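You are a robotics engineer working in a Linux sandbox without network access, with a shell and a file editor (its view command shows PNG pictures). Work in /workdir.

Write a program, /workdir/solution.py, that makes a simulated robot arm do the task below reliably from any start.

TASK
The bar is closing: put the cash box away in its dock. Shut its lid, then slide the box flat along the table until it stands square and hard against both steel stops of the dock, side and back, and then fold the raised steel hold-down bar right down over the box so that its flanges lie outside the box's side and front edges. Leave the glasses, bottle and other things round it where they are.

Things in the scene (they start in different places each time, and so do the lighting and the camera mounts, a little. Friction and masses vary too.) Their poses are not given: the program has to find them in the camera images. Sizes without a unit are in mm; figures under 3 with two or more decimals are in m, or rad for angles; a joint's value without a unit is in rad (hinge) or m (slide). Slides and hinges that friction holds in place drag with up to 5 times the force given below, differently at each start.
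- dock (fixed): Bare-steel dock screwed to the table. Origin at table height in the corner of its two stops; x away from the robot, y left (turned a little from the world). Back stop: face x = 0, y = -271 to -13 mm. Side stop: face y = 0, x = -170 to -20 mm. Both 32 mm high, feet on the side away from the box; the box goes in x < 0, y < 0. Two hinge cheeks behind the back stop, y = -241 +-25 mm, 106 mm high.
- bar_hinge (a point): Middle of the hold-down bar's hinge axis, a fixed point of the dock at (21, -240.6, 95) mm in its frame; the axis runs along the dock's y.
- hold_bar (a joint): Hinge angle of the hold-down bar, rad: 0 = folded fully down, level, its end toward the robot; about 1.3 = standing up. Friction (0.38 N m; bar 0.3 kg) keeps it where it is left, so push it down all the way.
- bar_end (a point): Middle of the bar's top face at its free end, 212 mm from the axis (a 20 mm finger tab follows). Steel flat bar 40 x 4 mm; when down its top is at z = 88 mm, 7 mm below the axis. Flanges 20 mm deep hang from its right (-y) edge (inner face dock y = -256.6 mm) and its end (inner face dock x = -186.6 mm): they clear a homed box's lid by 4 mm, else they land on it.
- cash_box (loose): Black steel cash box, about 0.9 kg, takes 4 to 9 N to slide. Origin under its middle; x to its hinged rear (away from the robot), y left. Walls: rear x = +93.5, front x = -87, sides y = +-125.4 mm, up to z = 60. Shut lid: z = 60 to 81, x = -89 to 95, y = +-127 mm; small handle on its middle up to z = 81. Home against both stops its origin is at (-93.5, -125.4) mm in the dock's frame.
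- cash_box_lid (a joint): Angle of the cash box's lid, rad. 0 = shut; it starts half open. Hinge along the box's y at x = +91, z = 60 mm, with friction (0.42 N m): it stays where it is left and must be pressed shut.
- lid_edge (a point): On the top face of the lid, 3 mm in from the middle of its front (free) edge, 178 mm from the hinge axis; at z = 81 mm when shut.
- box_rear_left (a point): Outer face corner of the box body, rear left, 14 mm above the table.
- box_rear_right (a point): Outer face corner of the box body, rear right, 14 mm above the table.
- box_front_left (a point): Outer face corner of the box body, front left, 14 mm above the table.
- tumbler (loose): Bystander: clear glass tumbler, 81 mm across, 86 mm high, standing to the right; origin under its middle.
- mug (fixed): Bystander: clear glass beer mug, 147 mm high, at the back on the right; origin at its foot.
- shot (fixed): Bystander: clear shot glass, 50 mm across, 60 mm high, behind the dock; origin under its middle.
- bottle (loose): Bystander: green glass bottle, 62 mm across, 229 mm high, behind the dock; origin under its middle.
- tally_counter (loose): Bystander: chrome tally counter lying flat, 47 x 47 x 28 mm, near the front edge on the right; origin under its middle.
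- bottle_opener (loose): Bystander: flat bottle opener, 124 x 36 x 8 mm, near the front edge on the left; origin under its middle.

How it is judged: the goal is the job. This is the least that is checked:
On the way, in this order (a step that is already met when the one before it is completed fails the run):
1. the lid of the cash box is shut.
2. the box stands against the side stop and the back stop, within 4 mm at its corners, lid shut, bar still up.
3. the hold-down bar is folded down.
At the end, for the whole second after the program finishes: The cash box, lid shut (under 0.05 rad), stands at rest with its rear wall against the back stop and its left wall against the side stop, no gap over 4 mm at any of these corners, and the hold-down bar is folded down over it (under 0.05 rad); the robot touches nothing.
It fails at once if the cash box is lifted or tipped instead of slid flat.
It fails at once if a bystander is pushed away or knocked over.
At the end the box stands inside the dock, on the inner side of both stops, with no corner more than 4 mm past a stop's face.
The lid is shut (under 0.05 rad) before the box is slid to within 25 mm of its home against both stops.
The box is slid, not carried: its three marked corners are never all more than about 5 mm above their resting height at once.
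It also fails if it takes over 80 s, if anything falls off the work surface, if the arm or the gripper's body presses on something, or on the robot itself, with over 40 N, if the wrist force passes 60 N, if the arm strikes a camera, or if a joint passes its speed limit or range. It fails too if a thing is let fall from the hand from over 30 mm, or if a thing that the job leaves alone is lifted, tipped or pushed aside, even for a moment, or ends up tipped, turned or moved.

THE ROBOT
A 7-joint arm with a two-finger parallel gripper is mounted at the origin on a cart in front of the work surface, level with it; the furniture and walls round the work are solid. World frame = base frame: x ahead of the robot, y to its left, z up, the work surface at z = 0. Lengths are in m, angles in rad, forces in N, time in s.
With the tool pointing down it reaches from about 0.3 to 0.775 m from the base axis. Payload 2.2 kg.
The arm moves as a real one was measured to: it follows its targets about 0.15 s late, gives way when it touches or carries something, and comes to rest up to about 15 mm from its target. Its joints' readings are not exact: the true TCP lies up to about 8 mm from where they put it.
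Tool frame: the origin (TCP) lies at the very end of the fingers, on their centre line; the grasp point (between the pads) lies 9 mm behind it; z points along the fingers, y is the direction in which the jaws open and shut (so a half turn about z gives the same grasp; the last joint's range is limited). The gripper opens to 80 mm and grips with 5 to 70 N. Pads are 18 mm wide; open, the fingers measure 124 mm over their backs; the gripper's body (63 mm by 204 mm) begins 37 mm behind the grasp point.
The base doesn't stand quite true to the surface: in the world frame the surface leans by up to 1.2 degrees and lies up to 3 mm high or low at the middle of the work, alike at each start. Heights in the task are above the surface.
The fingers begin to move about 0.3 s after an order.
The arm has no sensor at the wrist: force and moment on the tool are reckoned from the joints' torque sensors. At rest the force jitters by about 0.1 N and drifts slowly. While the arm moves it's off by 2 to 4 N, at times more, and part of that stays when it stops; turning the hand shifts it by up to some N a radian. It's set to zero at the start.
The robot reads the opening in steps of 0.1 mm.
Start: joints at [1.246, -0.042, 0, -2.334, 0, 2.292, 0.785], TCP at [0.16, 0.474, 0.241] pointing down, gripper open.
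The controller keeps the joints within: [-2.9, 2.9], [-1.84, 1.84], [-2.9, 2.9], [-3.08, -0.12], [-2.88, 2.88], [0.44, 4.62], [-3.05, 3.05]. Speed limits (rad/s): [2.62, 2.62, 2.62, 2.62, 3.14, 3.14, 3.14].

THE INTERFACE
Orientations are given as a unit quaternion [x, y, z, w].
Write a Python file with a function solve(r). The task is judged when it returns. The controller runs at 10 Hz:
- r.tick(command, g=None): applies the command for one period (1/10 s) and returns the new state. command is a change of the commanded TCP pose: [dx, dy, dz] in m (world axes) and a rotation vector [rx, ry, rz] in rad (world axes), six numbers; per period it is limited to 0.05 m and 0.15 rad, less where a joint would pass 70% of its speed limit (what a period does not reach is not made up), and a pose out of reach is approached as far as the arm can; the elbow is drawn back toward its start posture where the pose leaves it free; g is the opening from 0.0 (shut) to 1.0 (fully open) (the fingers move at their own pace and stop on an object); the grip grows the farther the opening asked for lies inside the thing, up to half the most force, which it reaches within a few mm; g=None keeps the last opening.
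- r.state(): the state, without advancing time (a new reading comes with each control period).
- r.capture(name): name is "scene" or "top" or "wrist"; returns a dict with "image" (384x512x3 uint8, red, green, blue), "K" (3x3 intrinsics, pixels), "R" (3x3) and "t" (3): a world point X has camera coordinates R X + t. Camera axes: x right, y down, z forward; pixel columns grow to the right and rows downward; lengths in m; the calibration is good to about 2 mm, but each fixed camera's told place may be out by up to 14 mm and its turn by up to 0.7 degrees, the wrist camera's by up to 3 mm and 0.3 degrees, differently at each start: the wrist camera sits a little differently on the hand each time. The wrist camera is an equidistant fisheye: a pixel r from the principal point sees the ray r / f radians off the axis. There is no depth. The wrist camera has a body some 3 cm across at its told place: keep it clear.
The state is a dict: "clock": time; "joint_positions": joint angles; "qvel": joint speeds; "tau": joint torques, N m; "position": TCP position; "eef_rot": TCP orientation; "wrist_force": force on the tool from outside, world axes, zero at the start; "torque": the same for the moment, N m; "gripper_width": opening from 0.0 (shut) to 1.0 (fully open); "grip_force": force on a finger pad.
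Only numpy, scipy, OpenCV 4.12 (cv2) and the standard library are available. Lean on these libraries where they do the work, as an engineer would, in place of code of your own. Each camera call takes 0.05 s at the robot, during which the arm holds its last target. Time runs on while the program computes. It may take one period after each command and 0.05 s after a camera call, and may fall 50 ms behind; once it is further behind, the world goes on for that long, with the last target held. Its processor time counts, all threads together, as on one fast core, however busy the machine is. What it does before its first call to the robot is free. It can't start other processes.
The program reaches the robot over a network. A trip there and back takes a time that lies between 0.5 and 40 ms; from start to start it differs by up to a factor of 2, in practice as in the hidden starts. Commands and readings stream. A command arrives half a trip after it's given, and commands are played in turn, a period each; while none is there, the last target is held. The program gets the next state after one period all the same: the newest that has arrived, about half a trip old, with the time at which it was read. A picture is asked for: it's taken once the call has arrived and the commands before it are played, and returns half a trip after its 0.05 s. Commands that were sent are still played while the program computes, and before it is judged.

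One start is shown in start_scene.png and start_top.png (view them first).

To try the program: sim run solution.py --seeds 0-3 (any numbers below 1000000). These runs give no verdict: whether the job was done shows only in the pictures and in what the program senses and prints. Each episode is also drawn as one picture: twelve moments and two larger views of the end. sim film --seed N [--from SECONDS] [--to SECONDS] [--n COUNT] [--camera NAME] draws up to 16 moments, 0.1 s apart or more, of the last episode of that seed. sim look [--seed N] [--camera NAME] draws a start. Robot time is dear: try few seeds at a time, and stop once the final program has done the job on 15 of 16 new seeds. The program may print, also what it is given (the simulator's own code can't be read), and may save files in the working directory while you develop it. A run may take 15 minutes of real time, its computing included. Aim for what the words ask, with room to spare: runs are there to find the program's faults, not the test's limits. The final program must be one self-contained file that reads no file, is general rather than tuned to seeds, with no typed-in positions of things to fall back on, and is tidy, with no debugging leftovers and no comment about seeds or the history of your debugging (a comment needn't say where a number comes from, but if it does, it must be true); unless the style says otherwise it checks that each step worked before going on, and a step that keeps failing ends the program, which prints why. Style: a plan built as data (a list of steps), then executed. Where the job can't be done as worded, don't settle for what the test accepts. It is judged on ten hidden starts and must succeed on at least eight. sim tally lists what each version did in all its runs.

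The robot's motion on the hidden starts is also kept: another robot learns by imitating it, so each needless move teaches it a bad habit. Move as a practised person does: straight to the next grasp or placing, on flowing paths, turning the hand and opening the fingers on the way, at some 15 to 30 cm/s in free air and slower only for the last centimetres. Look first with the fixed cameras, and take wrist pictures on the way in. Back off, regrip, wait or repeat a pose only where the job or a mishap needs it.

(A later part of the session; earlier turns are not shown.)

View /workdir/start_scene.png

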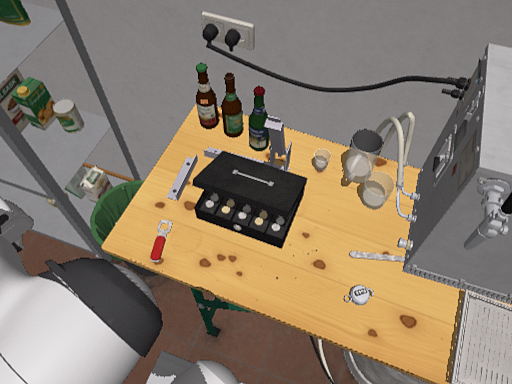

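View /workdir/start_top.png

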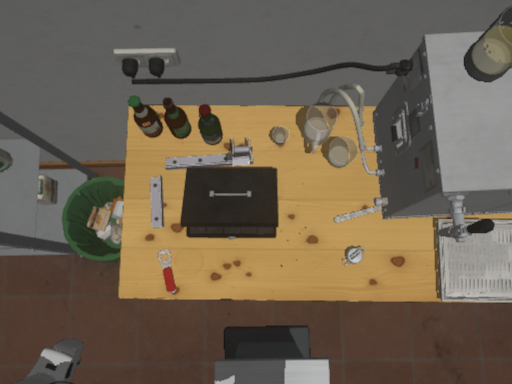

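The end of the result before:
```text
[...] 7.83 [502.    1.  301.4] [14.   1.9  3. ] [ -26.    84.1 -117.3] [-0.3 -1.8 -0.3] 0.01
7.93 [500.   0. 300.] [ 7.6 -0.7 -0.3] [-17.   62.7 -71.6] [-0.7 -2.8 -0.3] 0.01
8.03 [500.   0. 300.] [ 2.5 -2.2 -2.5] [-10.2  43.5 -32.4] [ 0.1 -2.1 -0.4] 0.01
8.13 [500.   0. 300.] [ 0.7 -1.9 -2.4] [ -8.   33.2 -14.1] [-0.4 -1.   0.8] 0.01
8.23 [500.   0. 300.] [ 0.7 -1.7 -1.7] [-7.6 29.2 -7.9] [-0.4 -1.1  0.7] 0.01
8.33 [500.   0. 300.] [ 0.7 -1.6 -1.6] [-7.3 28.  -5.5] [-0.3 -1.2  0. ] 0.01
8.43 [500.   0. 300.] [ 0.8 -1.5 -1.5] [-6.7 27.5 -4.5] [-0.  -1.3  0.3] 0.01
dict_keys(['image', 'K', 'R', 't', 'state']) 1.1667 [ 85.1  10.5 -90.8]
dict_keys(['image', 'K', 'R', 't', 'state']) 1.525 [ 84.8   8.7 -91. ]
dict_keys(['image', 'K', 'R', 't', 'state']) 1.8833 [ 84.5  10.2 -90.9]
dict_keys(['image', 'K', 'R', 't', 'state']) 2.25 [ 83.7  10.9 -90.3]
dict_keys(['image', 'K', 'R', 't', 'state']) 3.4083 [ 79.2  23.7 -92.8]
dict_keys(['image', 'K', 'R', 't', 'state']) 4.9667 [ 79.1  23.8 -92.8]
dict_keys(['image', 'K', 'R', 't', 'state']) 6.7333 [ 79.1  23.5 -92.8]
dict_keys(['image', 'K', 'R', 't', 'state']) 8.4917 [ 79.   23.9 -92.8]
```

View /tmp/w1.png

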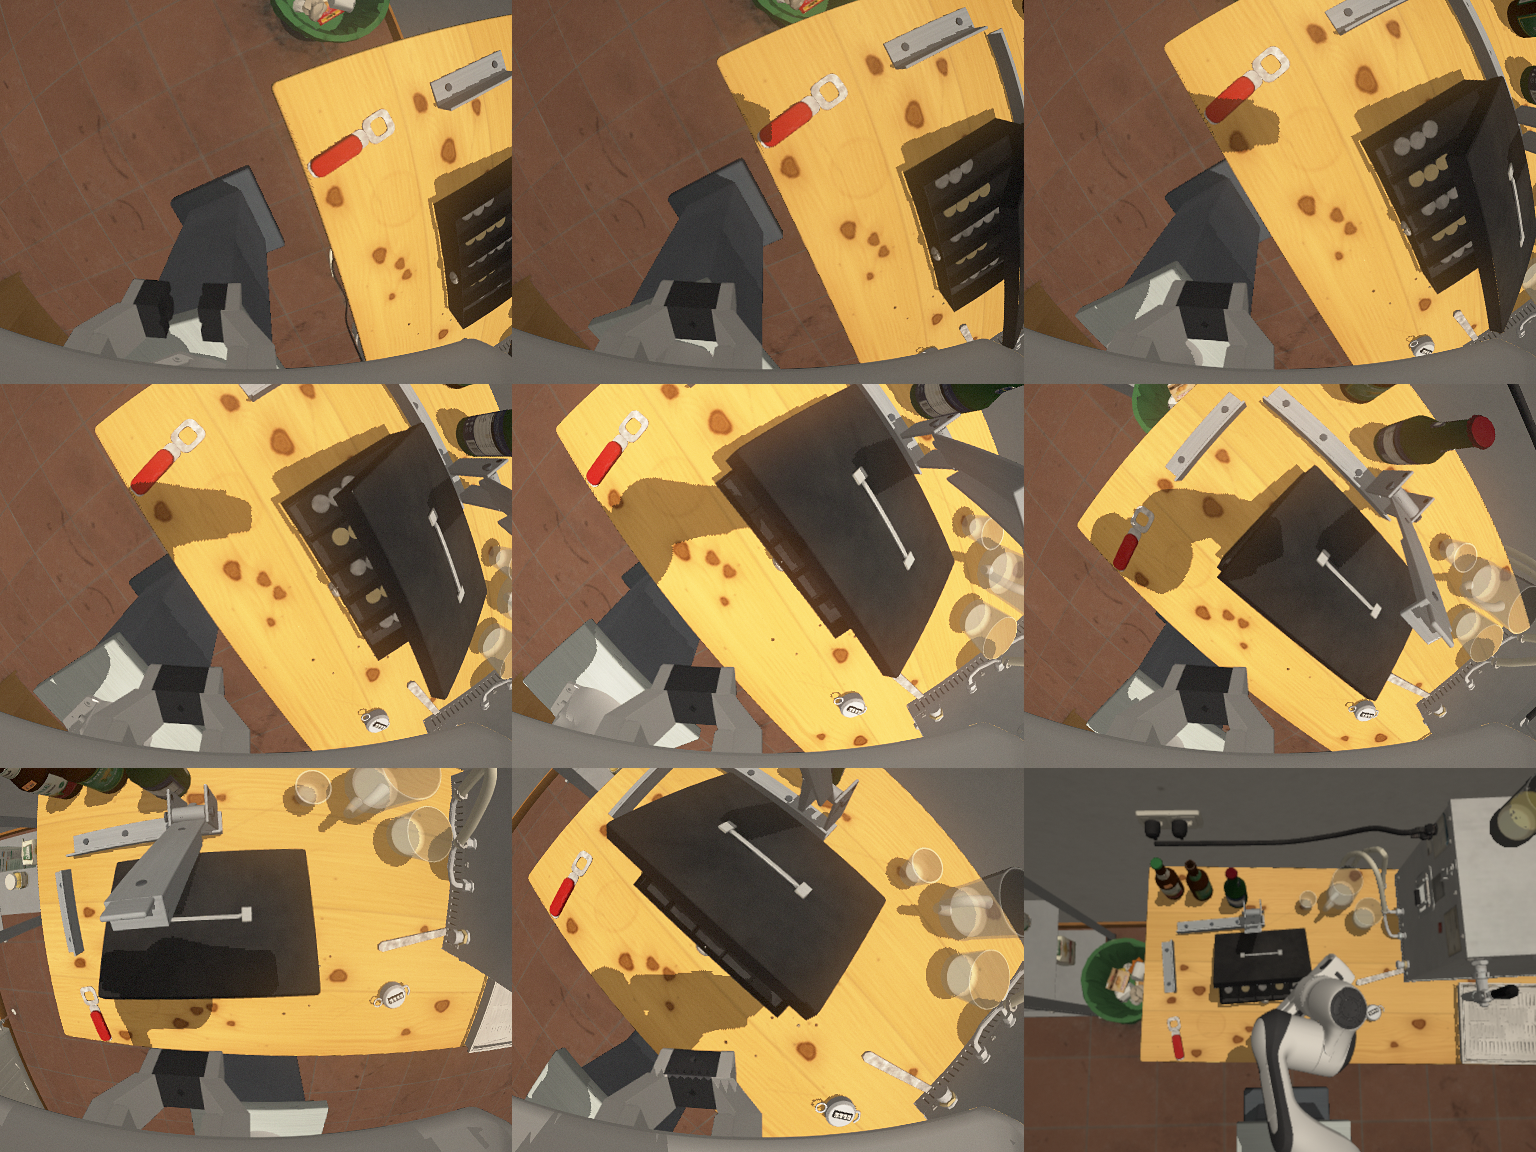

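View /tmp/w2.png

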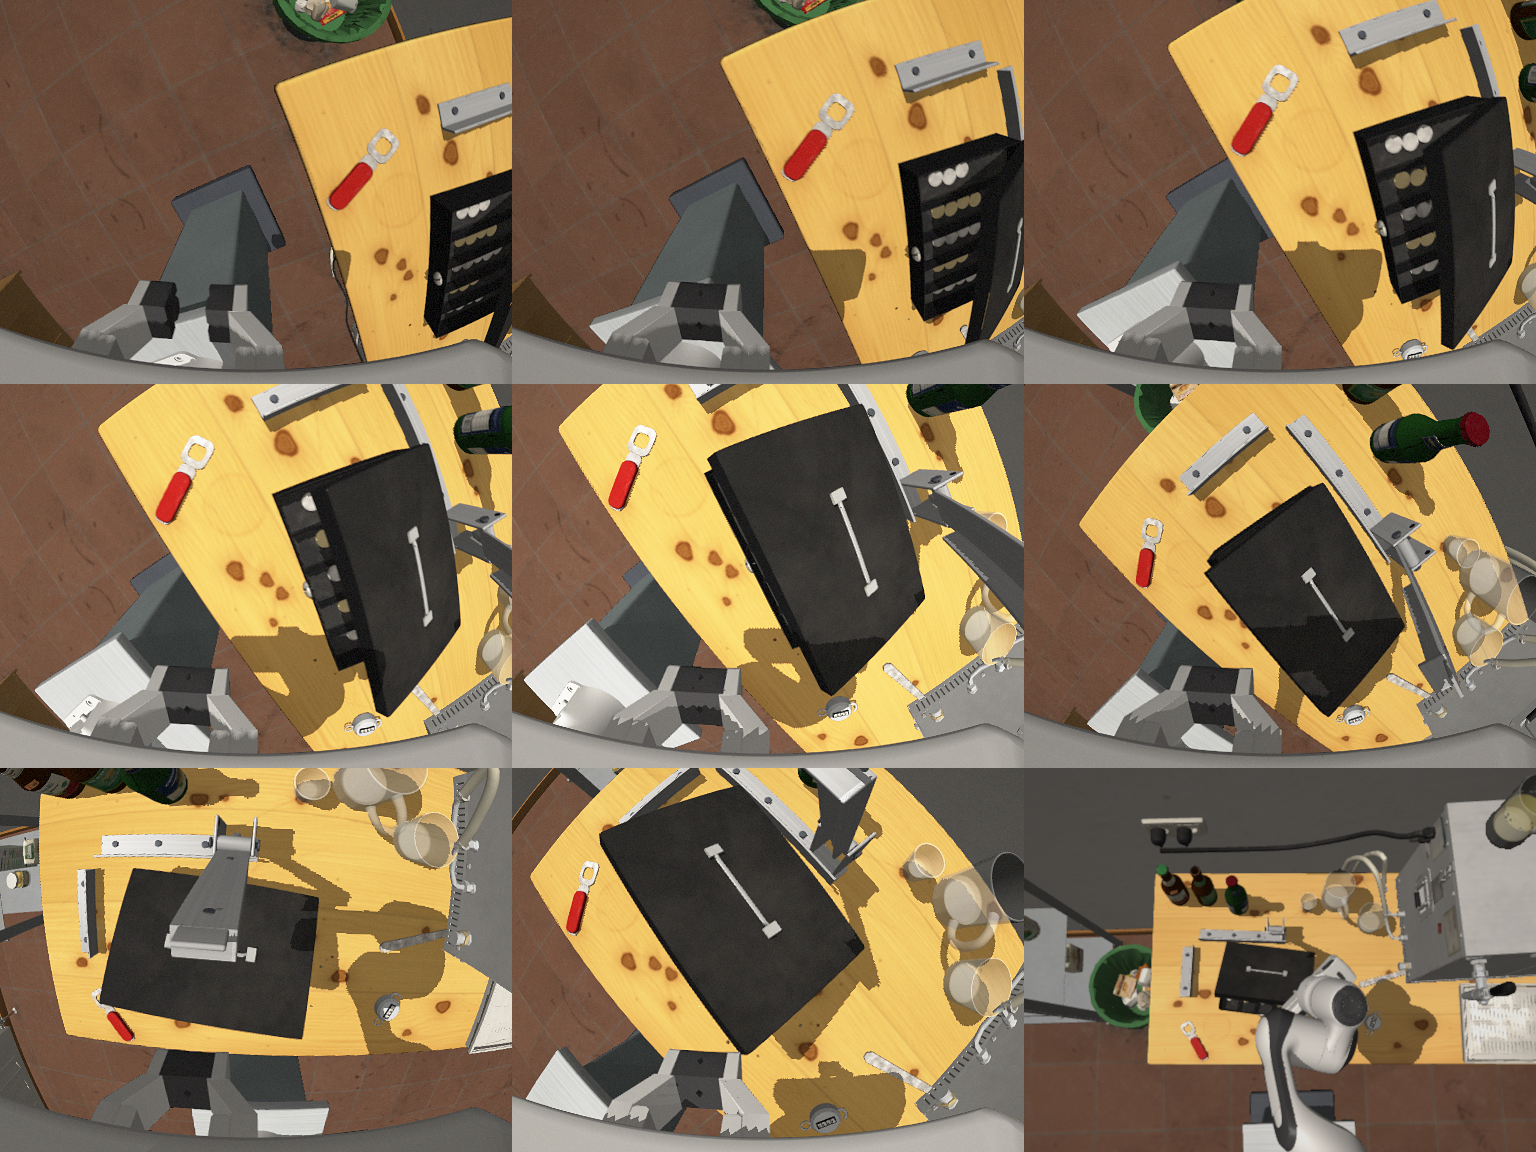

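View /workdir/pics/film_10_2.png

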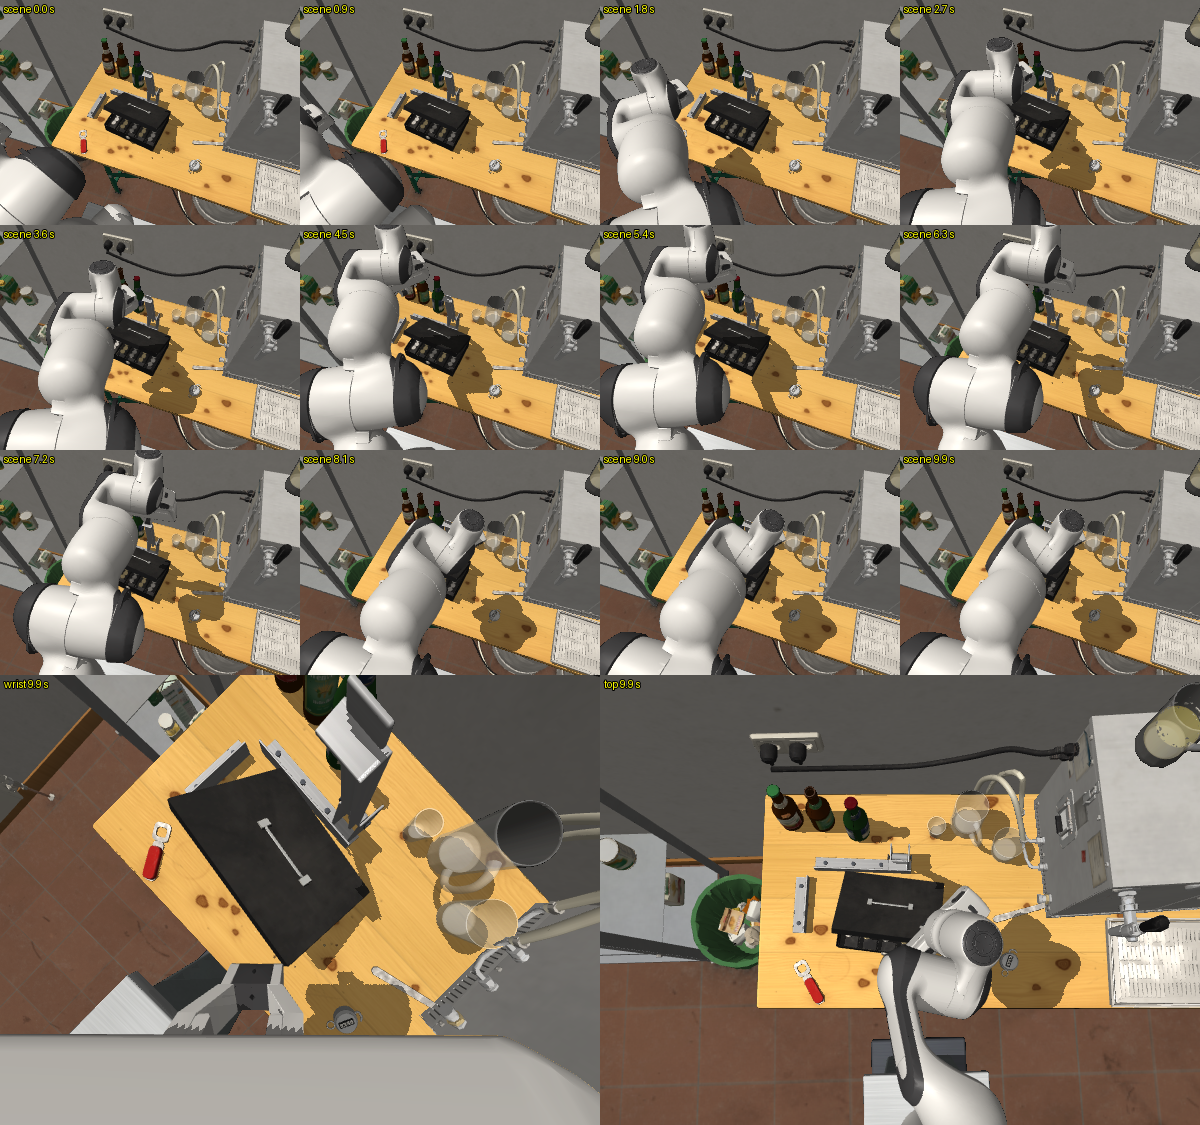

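```bash
cd /workdir; cat > dev/vis.py <<'E'
import cv2
import numpy as np
from scipy.optimize import least_squares
from scipy.spatial.transform import Rotation

cv2.setNumThreads(1)

# ---------------------------------------------------------------- geometry (m)
# Solids are cuboids (low corner, high corner) in the frame of their part.
BODY = ((-0.087, -0.1254, 0.0), (0.0935, 0.1254, 0.060))
LID_HINGE = np.array([0.091, 0.0, 0.060])
LID = ((-0.180, -0.127, 0.0), (0.004, 0.127, 0.021))
STOP_FOOT, STOP_SHEET, STOP_HEIGHT = 0.030, 0.004, 0.032
BAR_HINGE = np.array([0.021, -0.2406, 0.095])
BAR = ((-0.212, -0.020, -0.031), (-0.030, 0.020, -0.007))
SOLIDS = [  # part, cuboid, whether its outline is matched in the pictures
    ("box", BODY, True),
    ("lid", LID, True),
    ("dock", ((0, -0.271, 0), (STOP_SHEET, -0.013, STOP_HEIGHT)), True),
    ("dock", ((0, -0.271, 0), (STOP_FOOT, -0.013, STOP_SHEET)), True),
    ("dock", ((-0.170, 0, 0), (-0.020, STOP_SHEET, STOP_HEIGHT)), True),
    ("dock", ((-0.170, 0, 0), (-0.020, STOP_FOOT, STOP_SHEET)), True),
    ("dock", ((0, -0.272, 0), (0.045, -0.210, 0.110)), False),
    ("bar", ((-0.235, -0.026, -0.037), (0.0, 0.026, 0.010)), False),
]

# The estimate: poses on the table, joint angles, the table's plane, camera errors.
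BOX, LID_ANGLE, DOCK, BAR_ANGLE, TABLE = slice(0, 3), 3, slice(4, 7), 7, slice(8, 11)
CAMERA = {"top": slice(11, 17), "scene": slice(17, 23), "wrist": slice(23, 29)}
PRIOR_SIGMA = np.r_[0.05, 0.05, 0.2, 0.3, 0.05, 0.05, 0.2, 0.1, 0.003, 0.01, 0.01,
                    [0.008] * 3, [0.007] * 3, [0.008] * 3, [0.007] * 3, [0.002] * 3, [0.005] * 3]


def rigid(rotvec=(0, 0, 0), shift=(0, 0, 0)):
    pose = np.eye(4)
    pose[:3, :3] = cv2.Rodrigues(np.array(rotvec, float))[0]
    pose[:3, 3] = shift
    return pose


def apply(pose, points):
    return np.asarray(points) @ pose[:3, :3].T + pose[:3, 3]


def frames(x):
    """World pose of every part for the estimate x."""
    height, roll, pitch = x[TABLE]
    def on_table(px, py, yaw):
        z = height + roll * py - pitch * (px - 0.55)
        return rigid((roll, pitch, 0), (px, py, z)) @ rigid((0, 0, yaw))
    box, dock = on_table(*x[BOX]), on_table(*x[DOCK])
    return {"box": box, "lid": box @ rigid((0, x[LID_ANGLE], 0), LID_HINGE),
            "dock": dock, "bar": dock @ rigid((0, x[BAR_ANGLE], 0), BAR_HINGE)}


def corners(cuboid):
    return np.array([[cuboid[i][0], cuboid[j][1], cuboid[k][2]]
                     for i in (0, 1) for j in (0, 1) for k in (0, 1)])


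class View:
    """One picture with its calibration."""

    def __init__(self, name, shot):
        self.name = name
        self.rgb = shot["image"].astype(np.float32)
        self.warmth = self.rgb[..., 0] - self.rgb[..., 2]  # high on wood, nil on steel and box
        K = np.asarray(shot["K"])
        self.focal, self.centre = K[0, 0], K[:2, 2]
        self.told = np.eye(4)
        self.told[:3, :3], self.told[:3, 3] = shot["R"], shot["t"]

    def from_world(self, x):
        error = x[CAMERA[self.name]]
        return rigid(error[3:], error[:3]) @ self.told

    def pixels(self, p):
        """Project points given in the camera's frame."""
        if self.name == "wrist":
            off_axis = np.hypot(p[:, 0], p[:, 1]) + 1e-12
            scale = np.arctan2(off_axis, p[:, 2]) / off_axis
        else:
            scale = 1 / p[:, 2]
        return p[:, :2] * (self.focal * scale)[:, None] + self.centre

    def project(self, x, parts, points):
        """Project points, each given in the frame of its part."""
        camera, seen = self.from_world(x), np.empty_like(points)
        for part, pose in frames(x).items():
            mine = parts == part
            seen[mine] = apply(camera @ pose, points[mine])
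        return self.pixels(seen)

    def usable(self, uv):
        h, w = self.warmth.shape
        ok = (uv > 4).all(1) & (uv < (w - 5, h - 5)).all(1)
        if self.name == "wrist":  # the hand fills the bottom of the picture
            ok &= (uv[:, 1] < 325) & ((uv[:, 1] < 265) | (uv[:, 0] > 370))
        return ok


def sample(image, uv):
    uv = uv.astype(np.float32)
    return cv2.remap(image, uv[..., 0], uv[..., 1], cv2.INTER_LINEAR, borderMode=cv2.BORDER_REPLICATE)


def rim(cuboid, eye, spacing):
    """Points on a cuboid's silhouette seen from eye, and the edge's direction at each."""
    ends = np.array(cuboid)
    facing = np.array([eye < ends[0], eye > ends[1]])
    points, tangents = [], []
    for a, b, c in ((0, 1, 2), (1, 2, 0), (2, 0, 1)):
        n = int((ends[1, a] - ends[0, a]) / spacing)
        for i, j in ((0, 0), (0, 1), (1, 0), (1, 1)):
            if n and facing[i, b] != facing[j, c]:
                edge = np.empty((n, 3))
                edge[:, a] = ends[0, a] + (np.arange(n) + 0.5) / n * (ends[1, a] - ends[0, a])
                edge[:, b], edge[:, c] = ends[i, b], ends[j, c]
                points.append(edge)
                tangents.append(np.tile(np.eye(3)[a], (n, 1)))
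    return np.vstack(points), np.vstack(tangents)


def outline(view, x, wanted, spacing=0.008):
    """Model points that show against the table: parts, points, pixels, outward normals."""
    camera = view.from_world(x)
    poses = {part: camera @ pose for part, pose in frames(x).items()}
    eyes = {part: -pose[:3, :3].T @ pose[:3, 3] for part, pose in poses.items()}
    found = []
    for part, cuboid, matched in SOLIDS:
        if matched and part in wanted:
            points, tangents = rim(cuboid, eyes[part], spacing)
            seen = apply(poses[part], points)
            out = np.cross(seen, tangents @ poses[part][:3, :3].T)
            out *= -np.sign(out @ apply(poses[part], np.mean(cuboid, 0)))[:, None]
            out *= (np.linalg.norm(seen, axis=1) / np.linalg.norm(out, axis=1) / view.focal)[:, None]
            found.append((np.full(len(points), part, "U4"), points, seen, out))
    parts, points, seen, out = (np.concatenate(column) for column in zip(*found))
    uv = view.pixels(seen)
    normals = view.pixels(seen + out) - uv
    normals /= np.linalg.norm(normals, axis=1, keepdims=True)
    keep = view.usable(uv)
    for margin in (0.2, 3.0):  # pixels beyond the edge where no other solid may show
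        for part, cuboid, _ in SOLIDS:
            rays = (seen + margin * out) @ poses[part][:3, :3]
            cuts = (np.array(cuboid)[:, None] - eyes[part]) / (rays + 1e-12)
            keep &= cuts.min(0).max(1) > cuts.max(0).min(1)
    return parts[keep], points[keep], uv[keep], normals[keep]


def find_edges(view, uv, normals, reach):
    """Offset along each normal of the step from an object to wood, and whether there is one."""
    steps = np.arange(-reach - 2, reach + 2.1, 0.5)
    profile = sample(view.warmth, uv[:, None] + steps[:, None] * normals[:, None])
    slope = profile[:, 6:-2] - profile[:, 2:-6]
    inside, outside = profile[:, :-8], profile[:, 8:]
    score = np.where(inside < 0.5 * outside, slope, 0) * (1 - 0.4 * (steps[4:-4] / reach) ** 2)
    best = score[:, 1:-1].argmax(1) + 1
    rows = np.arange(len(uv))
    before, peak, after = (slope[rows, best + k] for k in (-1, 0, 1))
    fraction = np.clip(0.5 * (after - before) / np.maximum(2 * peak - before - after, 1e-3), -1, 1)
    return steps[4:-4][best] + 0.5 * fraction, score[rows, best] > 20
E
cat > dev/geom.py <<'E'
import sys; sys.path.insert(0,'dev')
import pickle,vis
from vis import *
np.set_printoptions(precision=4,suppress=True,linewidth=200)
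def draw(v,x,z=2):
    im=cv2.resize(v.rgb.astype(np.uint8)[:,:,::-1],None,fx=z,fy=z,interpolation=cv2.INTER_CUBIC)
    p,q,uv,n=outline(v,x,('box','lid','dock'))
    for a in uv: cv2.circle(im,tuple(np.round((a+.5)*z-.5).astype(int)),1,(255,0,255),-1)
    return im
def fit(views,x0,reaches,sig=PRIOR_SIGMA):
    x=x0.copy()
    for reach in reaches:
        M=[]
        for v in views:
            p,q,uv,n=outline(v,x,('box','lid','dock')); o,ok=find_edges(v,uv,n,reach)
            M.append((v,p[ok],q[ok],(uv+o[:,None]*n)[ok],n[ok]))
        def res(x): return np.concatenate([((v.project(x,p,q)-t)*n).sum(1) for v,p,q,t,n in M]+[(x-x0)/sig])
        s=least_squares(res,x,loss='soft_l1',x_scale=sig,max_nfev=6); x=s.x
    return x,M
if __name__=='__main__':
  for k,(b,dk) in {1:((0.6,0.07,0.08,0.7),(0.72,0.27,0.08,1.2)),2:((0.56,0.13,-0.12,0.6),(0.71,0.29,0,1.4))}.items():
    d=pickle.load(open(f'data/f{k}.pkl','rb'))
    x=np.zeros(29); x[:4]=b; x[4:8]=dk
    V=[View(n,d[n]) for n in ('top','scene')]
    x,M=fit(V[:1],x,(14,12,8,5,3)); print(x)
    x,M=fit(V,x,(12,8,5,3)); print(x)
    V+=[View('wrist',c) for c in d['pics']]
    x[11:]=0
    x,M=fit(V[2:],x,(20,14,12,8,5,3,3)); print(x)
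    x,M=fit(V,x,(12,8,5,3,3)); print(x)
    for v,p,q,t,n in M:
        e=((v.project(x,p,q)-t)*n).sum(1); print(v.name,len(e),[ (a,round(float(np.mean(e[p==a])),2),round(float(np.std(e[p==a])),2)) for a in np.unique(p).tolist()])
    pickle.dump(x,open(f'data/x{k}.pkl','wb'))
    ims=[draw(V[i],x) for i in (0,1,4,7)]
    cv2.imwrite(f'/tmp/o{k}.png',np.vstack([np.hstack(ims[:2]),np.hstack(ims[2:])]))
E
python3 dev/geom.py
```

View /tmp/o2.png

```text
[ 0.5669  0.0947  0.0531  0.6394  0.6857  0.3079  0.0742  1.2    -0.0011 -0.0023 -0.0058 -0.0014  0.0024  0.0145  0.0001 -0.0008 -0.0002  0.      0.      0.      0.      0.      0.      0.
  0.      0.      0.      0.      0.    ]
[ 0.5772  0.0868  0.0552  0.6251  0.6917  0.3514  0.074   1.2    -0.0019  0.0027 -0.0062 -0.009   0.0061  0.0124 -0.0048 -0.0012  0.0031  0.0086  0.0019  0.0155  0.0019 -0.0025  0.0001  0.
  0.      0.      0.      0.      0.    ]
[ 0.5802  0.0743  0.043   0.6263  0.6996  0.3377  0.0634  1.2    -0.0013 -0.0064 -0.0086 -0.     -0.      0.      0.      0.     -0.      0.      0.      0.     -0.     -0.      0.     -0.0039
 -0.0005 -0.0019 -0.0027  0.0084 -0.0167]
[ 0.5803  0.0744  0.0431  0.6269  0.6994  0.3377  0.063   1.2    -0.0017 -0.0062 -0.009  -0.0098  0.0014  0.0117 -0.0107 -0.0094 -0.0104  0.0124 -0.001   0.0159  0.0002 -0.017  -0.0069 -0.0041
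 -0.0003 -0.0021 -0.0026  0.0088 -0.0165]
top 273 [('box', 0.17, 0.55), ('dock', -0.78, 0.66), ('lid', 0.01, 0.31)]
scene 228 [('box', 0.09, 0.25), ('dock', -0.54, 0.57), ('lid', 0.28, 0.21)]
wrist 92 [('box', 0.02, 0.3), ('dock', 0.1, 0.4)]
wrist 170 [('box', -0.03, 0.23), ('dock', -0.31, 0.54), ('lid', -0.13, 0.09)]
wrist 182 [('box', -0.08, 0.36), ('dock', -0.46, 0.79), ('lid', -0.0, 0.54)]
wrist 161 [('box', -0.12, 0.41), ('dock', -0.91, 1.02), ('lid', 0.12, 0.25)]
wrist 111 [('box', -0.16, 0.76), ('dock', -2.75, 0.05), ('lid', -0.06, 0.32)]
wrist 221 [('box', 0.33, 0.21), ('dock', -1.07, 1.14), ('lid', 0.08, 0.27)]
wrist 182 [('dock', -0.94, 1.1), ('lid', 0.16, 0.28)]
wrist 132 [('box', -0.24, 0.7), ('dock', -0.87, 0.77), ('lid', 0.4, 0.23)]
[ 0.5566  0.117  -0.1573  0.1968  0.6919  0.2888 -0.0727  1.4     0.0012  0.0053 -0.0071  0.0004 -0.0006 -0.0373  0.0035 -0.0016  0.0003  0.      0.      0.      0.      0.      0.      0.
  0.      0.      0.      0.      0.    ]
[ 0.549   0.0905 -0.1576  0.5393  0.6936  0.3025 -0.0637  1.4    -0.0021  0.0072 -0.0093  0.0006 -0.0021 -0.0015  0.0021  0.0026  0.0037 -0.0009  0.0106  0.0081 -0.0001 -0.0074 -0.0016  0.
  0.      0.      0.      0.      0.    ]
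[ 0.5476  0.0775 -0.1639  0.543   0.6942  0.2885 -0.0738  1.4    -0.0015 -0.0053 -0.0096  0.     -0.      0.      0.      0.     -0.      0.      0.      0.      0.     -0.     -0.     -0.002
  0.0015 -0.001  -0.0006  0.0119 -0.01  ]
[ 0.5476  0.0775 -0.1637  0.5436  0.6942  0.2885 -0.0734  1.4    -0.0018 -0.005  -0.0101  0.0002 -0.004  -0.0016  0.0015 -0.0064 -0.0027  0.0008  0.0096  0.0112  0.0031 -0.019  -0.0026 -0.0021
  0.0015 -0.0011 -0.0008  0.0121 -0.0099]
top 258 [('box', -0.01, 0.53), ('dock', -0.64, 0.57), ('lid', 0.16, 0.21)]
scene 212 [('box', 0.07, 0.25), ('dock', -0.47, 0.53), ('lid', 0.28, 0.32)]
wrist 82 [('box', 0.21, 0.29), ('dock', -0.06, 0.45), ('lid', 0.12, 0.02)]
wrist 162 [('box', 0.21, 0.32), ('dock', -0.26, 0.43), ('lid', 0.49, 0.12)]
wrist 202 [('box', 0.21, 0.3), ('dock', -0.45, 0.68), ('lid', 0.33, 0.4)]
wrist 168 [('box', 0.23, 0.47), ('dock', -0.79, 1.05), ('lid', 0.12, 0.66)]
wrist 121 [('box', -0.19, 0.73), ('dock', -1.32, 1.22), ('lid', -0.12, 0.48)]
wrist 240 [('box', 0.42, 0.16), ('dock', -1.1, 1.18), ('lid', 0.28, 0.35)]
wrist 195 [('dock', -1.06, 1.17), ('lid', 0.26, 0.28)]
wrist 153 [('dock', -1.24, 0.77), ('lid', 0.35, 0.36)]
```

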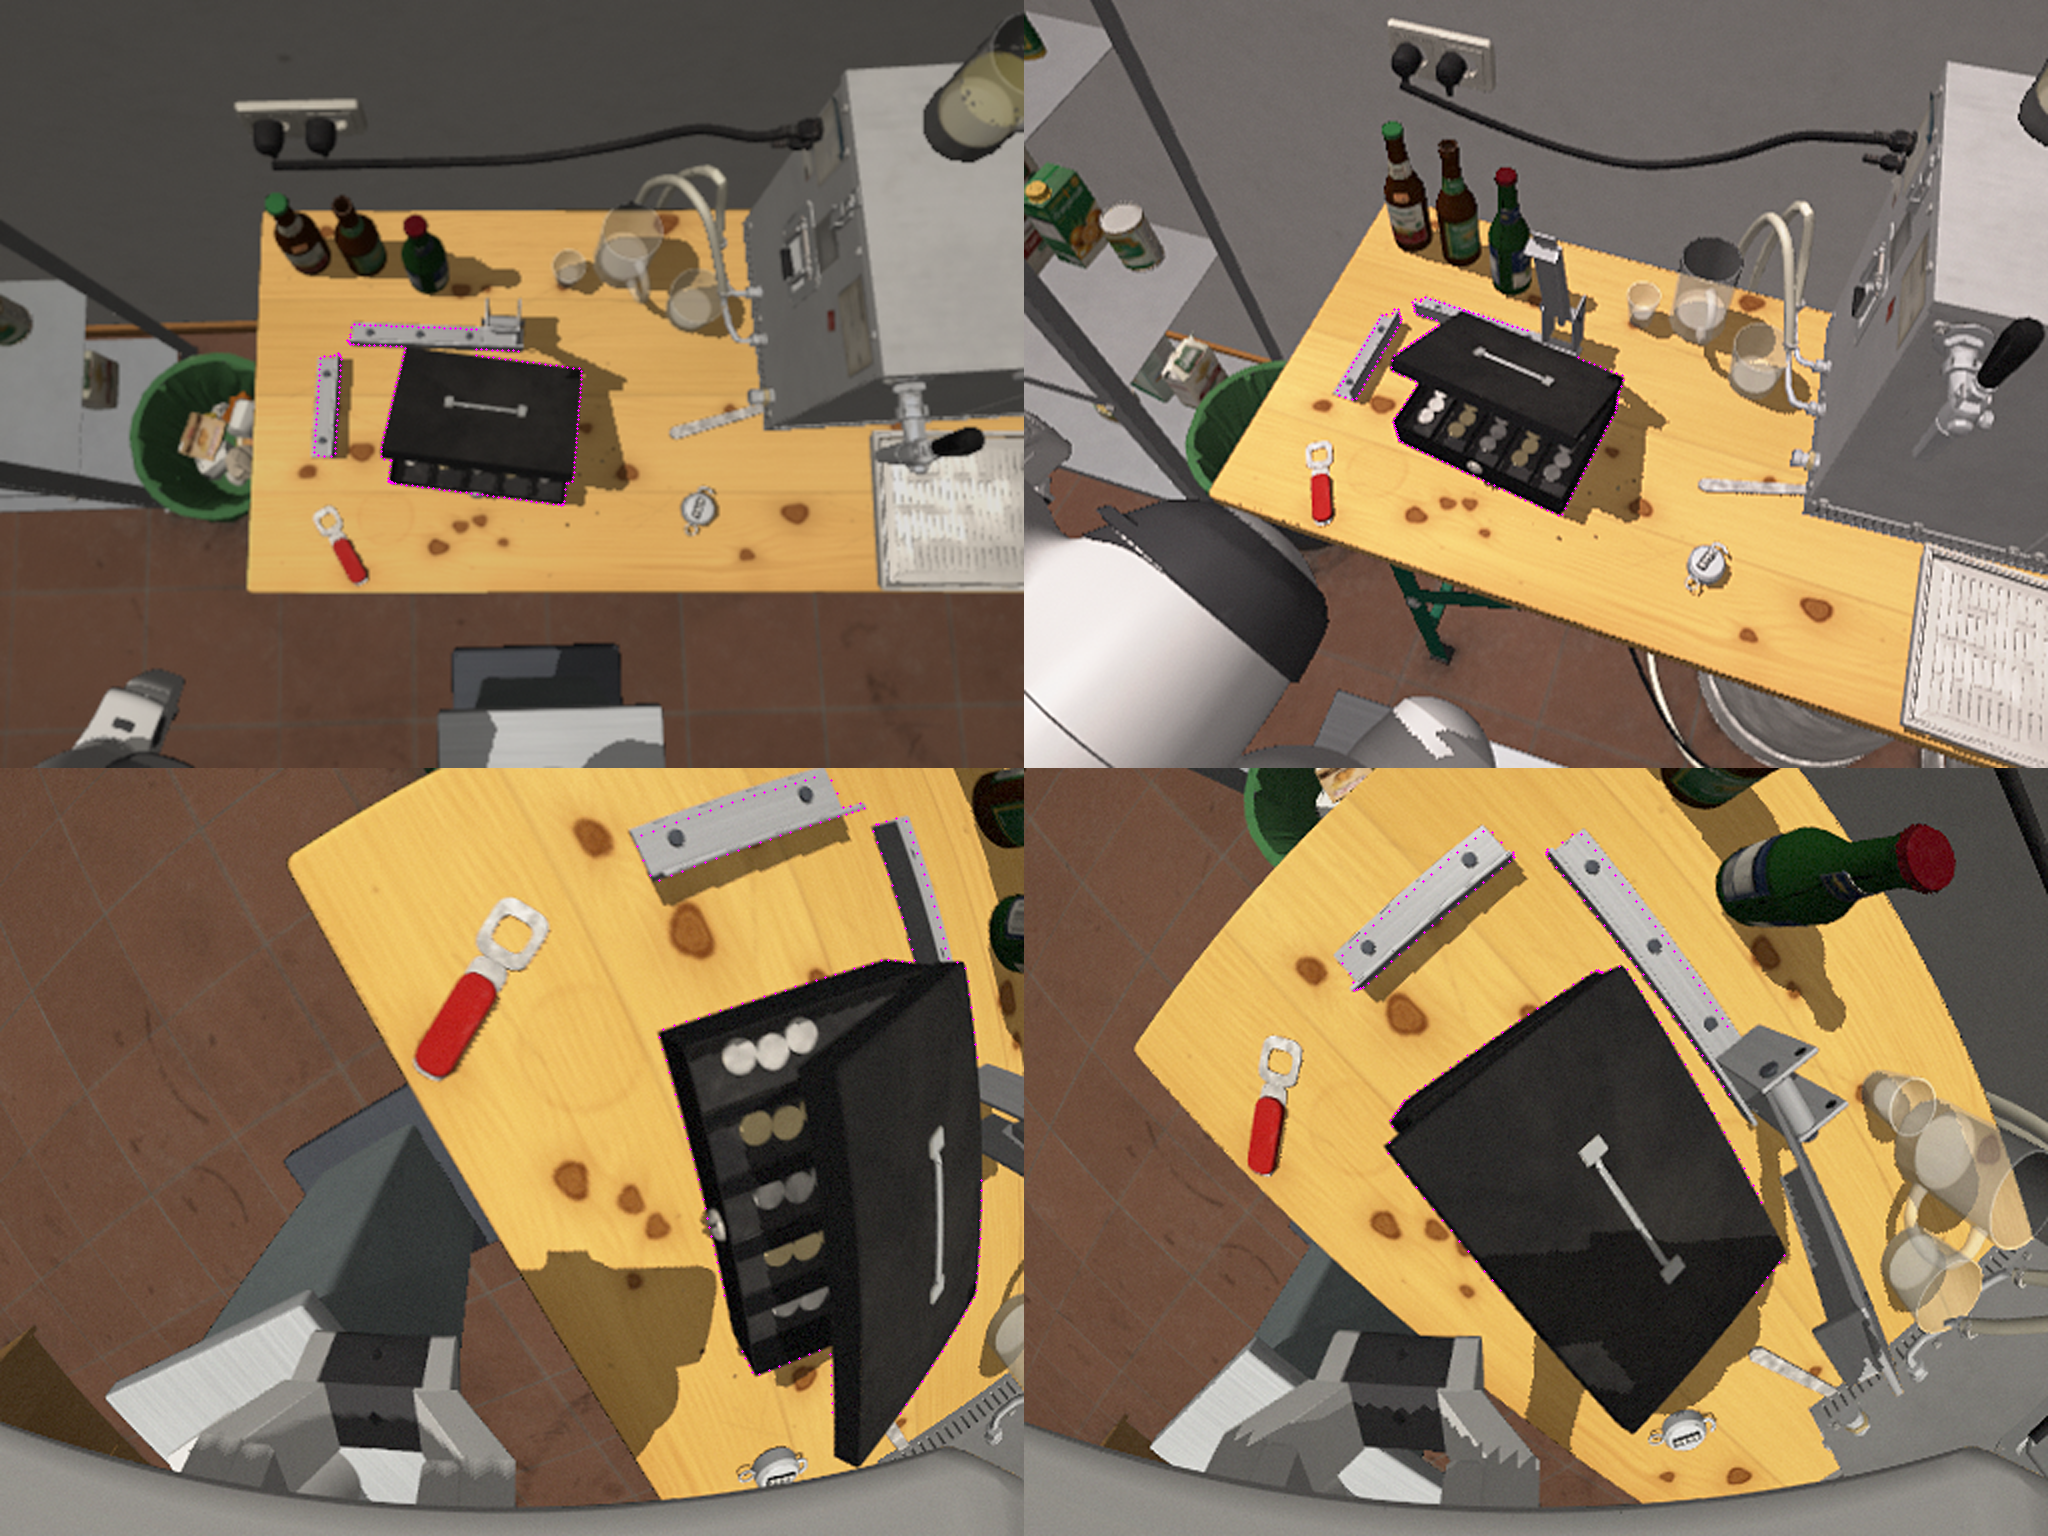

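```bash
cd /workdir; cat > dev/geom2.py <<'E'
import sys; sys.path.insert(0,'dev')
from geom import *
def setg(F,S):
    vis.SOLIDS[2:6]=[("dock", ((0, -0.271, 0), (S, -0.013, .032)), True),("dock", ((0, -0.271, 0), (F, -0.013, S)), True),("dock", ((-0.170, 0, 0), (-0.020, S, .032)), True),("dock", ((-0.170, 0, 0), (-0.020, F, S)), True)]
for k in (1,2):
    d=pickle.load(open(f'data/f{k}.pkl','rb')); x0=pickle.load(open(f'data/x{k}.pkl','rb'))
    V=[View(n,d[n]) for n in ('top','scene')]+[View('wrist',c) for c in d['pics']]
    for F,S in ((.033,.004),(.034,.004),(.036,.004),(.035,.003),(.035,.005),(.035,.004)):
        setg(F,S); x,M=fit(V,x0,(4,3))
        e=np.concatenate([((v.project(x,p,q)-t)*n).sum(1)[p=='dock'] for v,p,q,t,n in M]); print(F,S,e.mean(),np.abs(e).mean())
    pickle.dump(x,open(f'data/x{k}.pkl','wb'))
    x[7]={1:1.25,2:1.39}[k]
    ims=[]
    for i,(a,b) in ((7,(330,130)),(8,(80,0)),(9,(230,0)),(1,(220,100))):
        v=V[i]; z=4; im=cv2.resize(v.rgb.astype(np.uint8)[:,:,::-1],None,fx=z,fy=z,interpolation=cv2.INTER_CUBIC)
        for cub,col in ((((-0.212,-0.02,-0.011),(0,0.02,-0.007)),(255,0,255)),(((-0.2116,-0.02,-0.031),(-0.2076,0.02,-0.011)),(0,255,0)),(((-0.232,-0.02,-0.011),(-0.212,0.02,-0.007)),(255,0,0))):
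            for a_ in v.project(x,np.full(8,'bar'),corners(cub)): cv2.circle(im,tuple(np.round((a_+.5)*z-.5).astype(int)),2,col,-1)
        ims.append(im[b*z:(b+200)*z,a*z:(a+150)*z] if i!=1 else cv2.resize(im[b*z:(b+100)*z,a*z:(a+75)*z],None,fx=2,fy=2))
    cv2.imwrite(f'/tmp/o{k}.png',np.hstack(ims))
cv2.imwrite('/tmp/o.png',np.vstack([cv2.imread(f'/tmp/o{k}.png') for k in (1,2)]))
E
python3 dev/geom2.py
```

View /tmp/o.png

```text
0.033 0.004 -0.459053924220236 0.5671034005028679
0.034 0.004 -0.29298388433819156 0.41281818543245896
0.036 0.004 0.05993844298441525 0.2485816829658321
0.035 0.003 -0.19648286733454828 0.30483530345458293
0.035 0.005 -0.03745181262238008 0.2962424005268386
0.035 0.004 -0.11390431106367985 0.2811523686011991
0.033 0.004 -0.5078151963393103 0.5961882134378425
0.034 0.004 -0.3202834060575141 0.41515251535531933
0.036 0.004 0.06266505439463683 0.2222525018476201
0.035 0.003 -0.21085838933881296 0.3079774466914034
0.035 0.005 -0.06096973365291571 0.27586284278239837
0.035 0.004 -0.1327211994330034 0.27406284619281596
```

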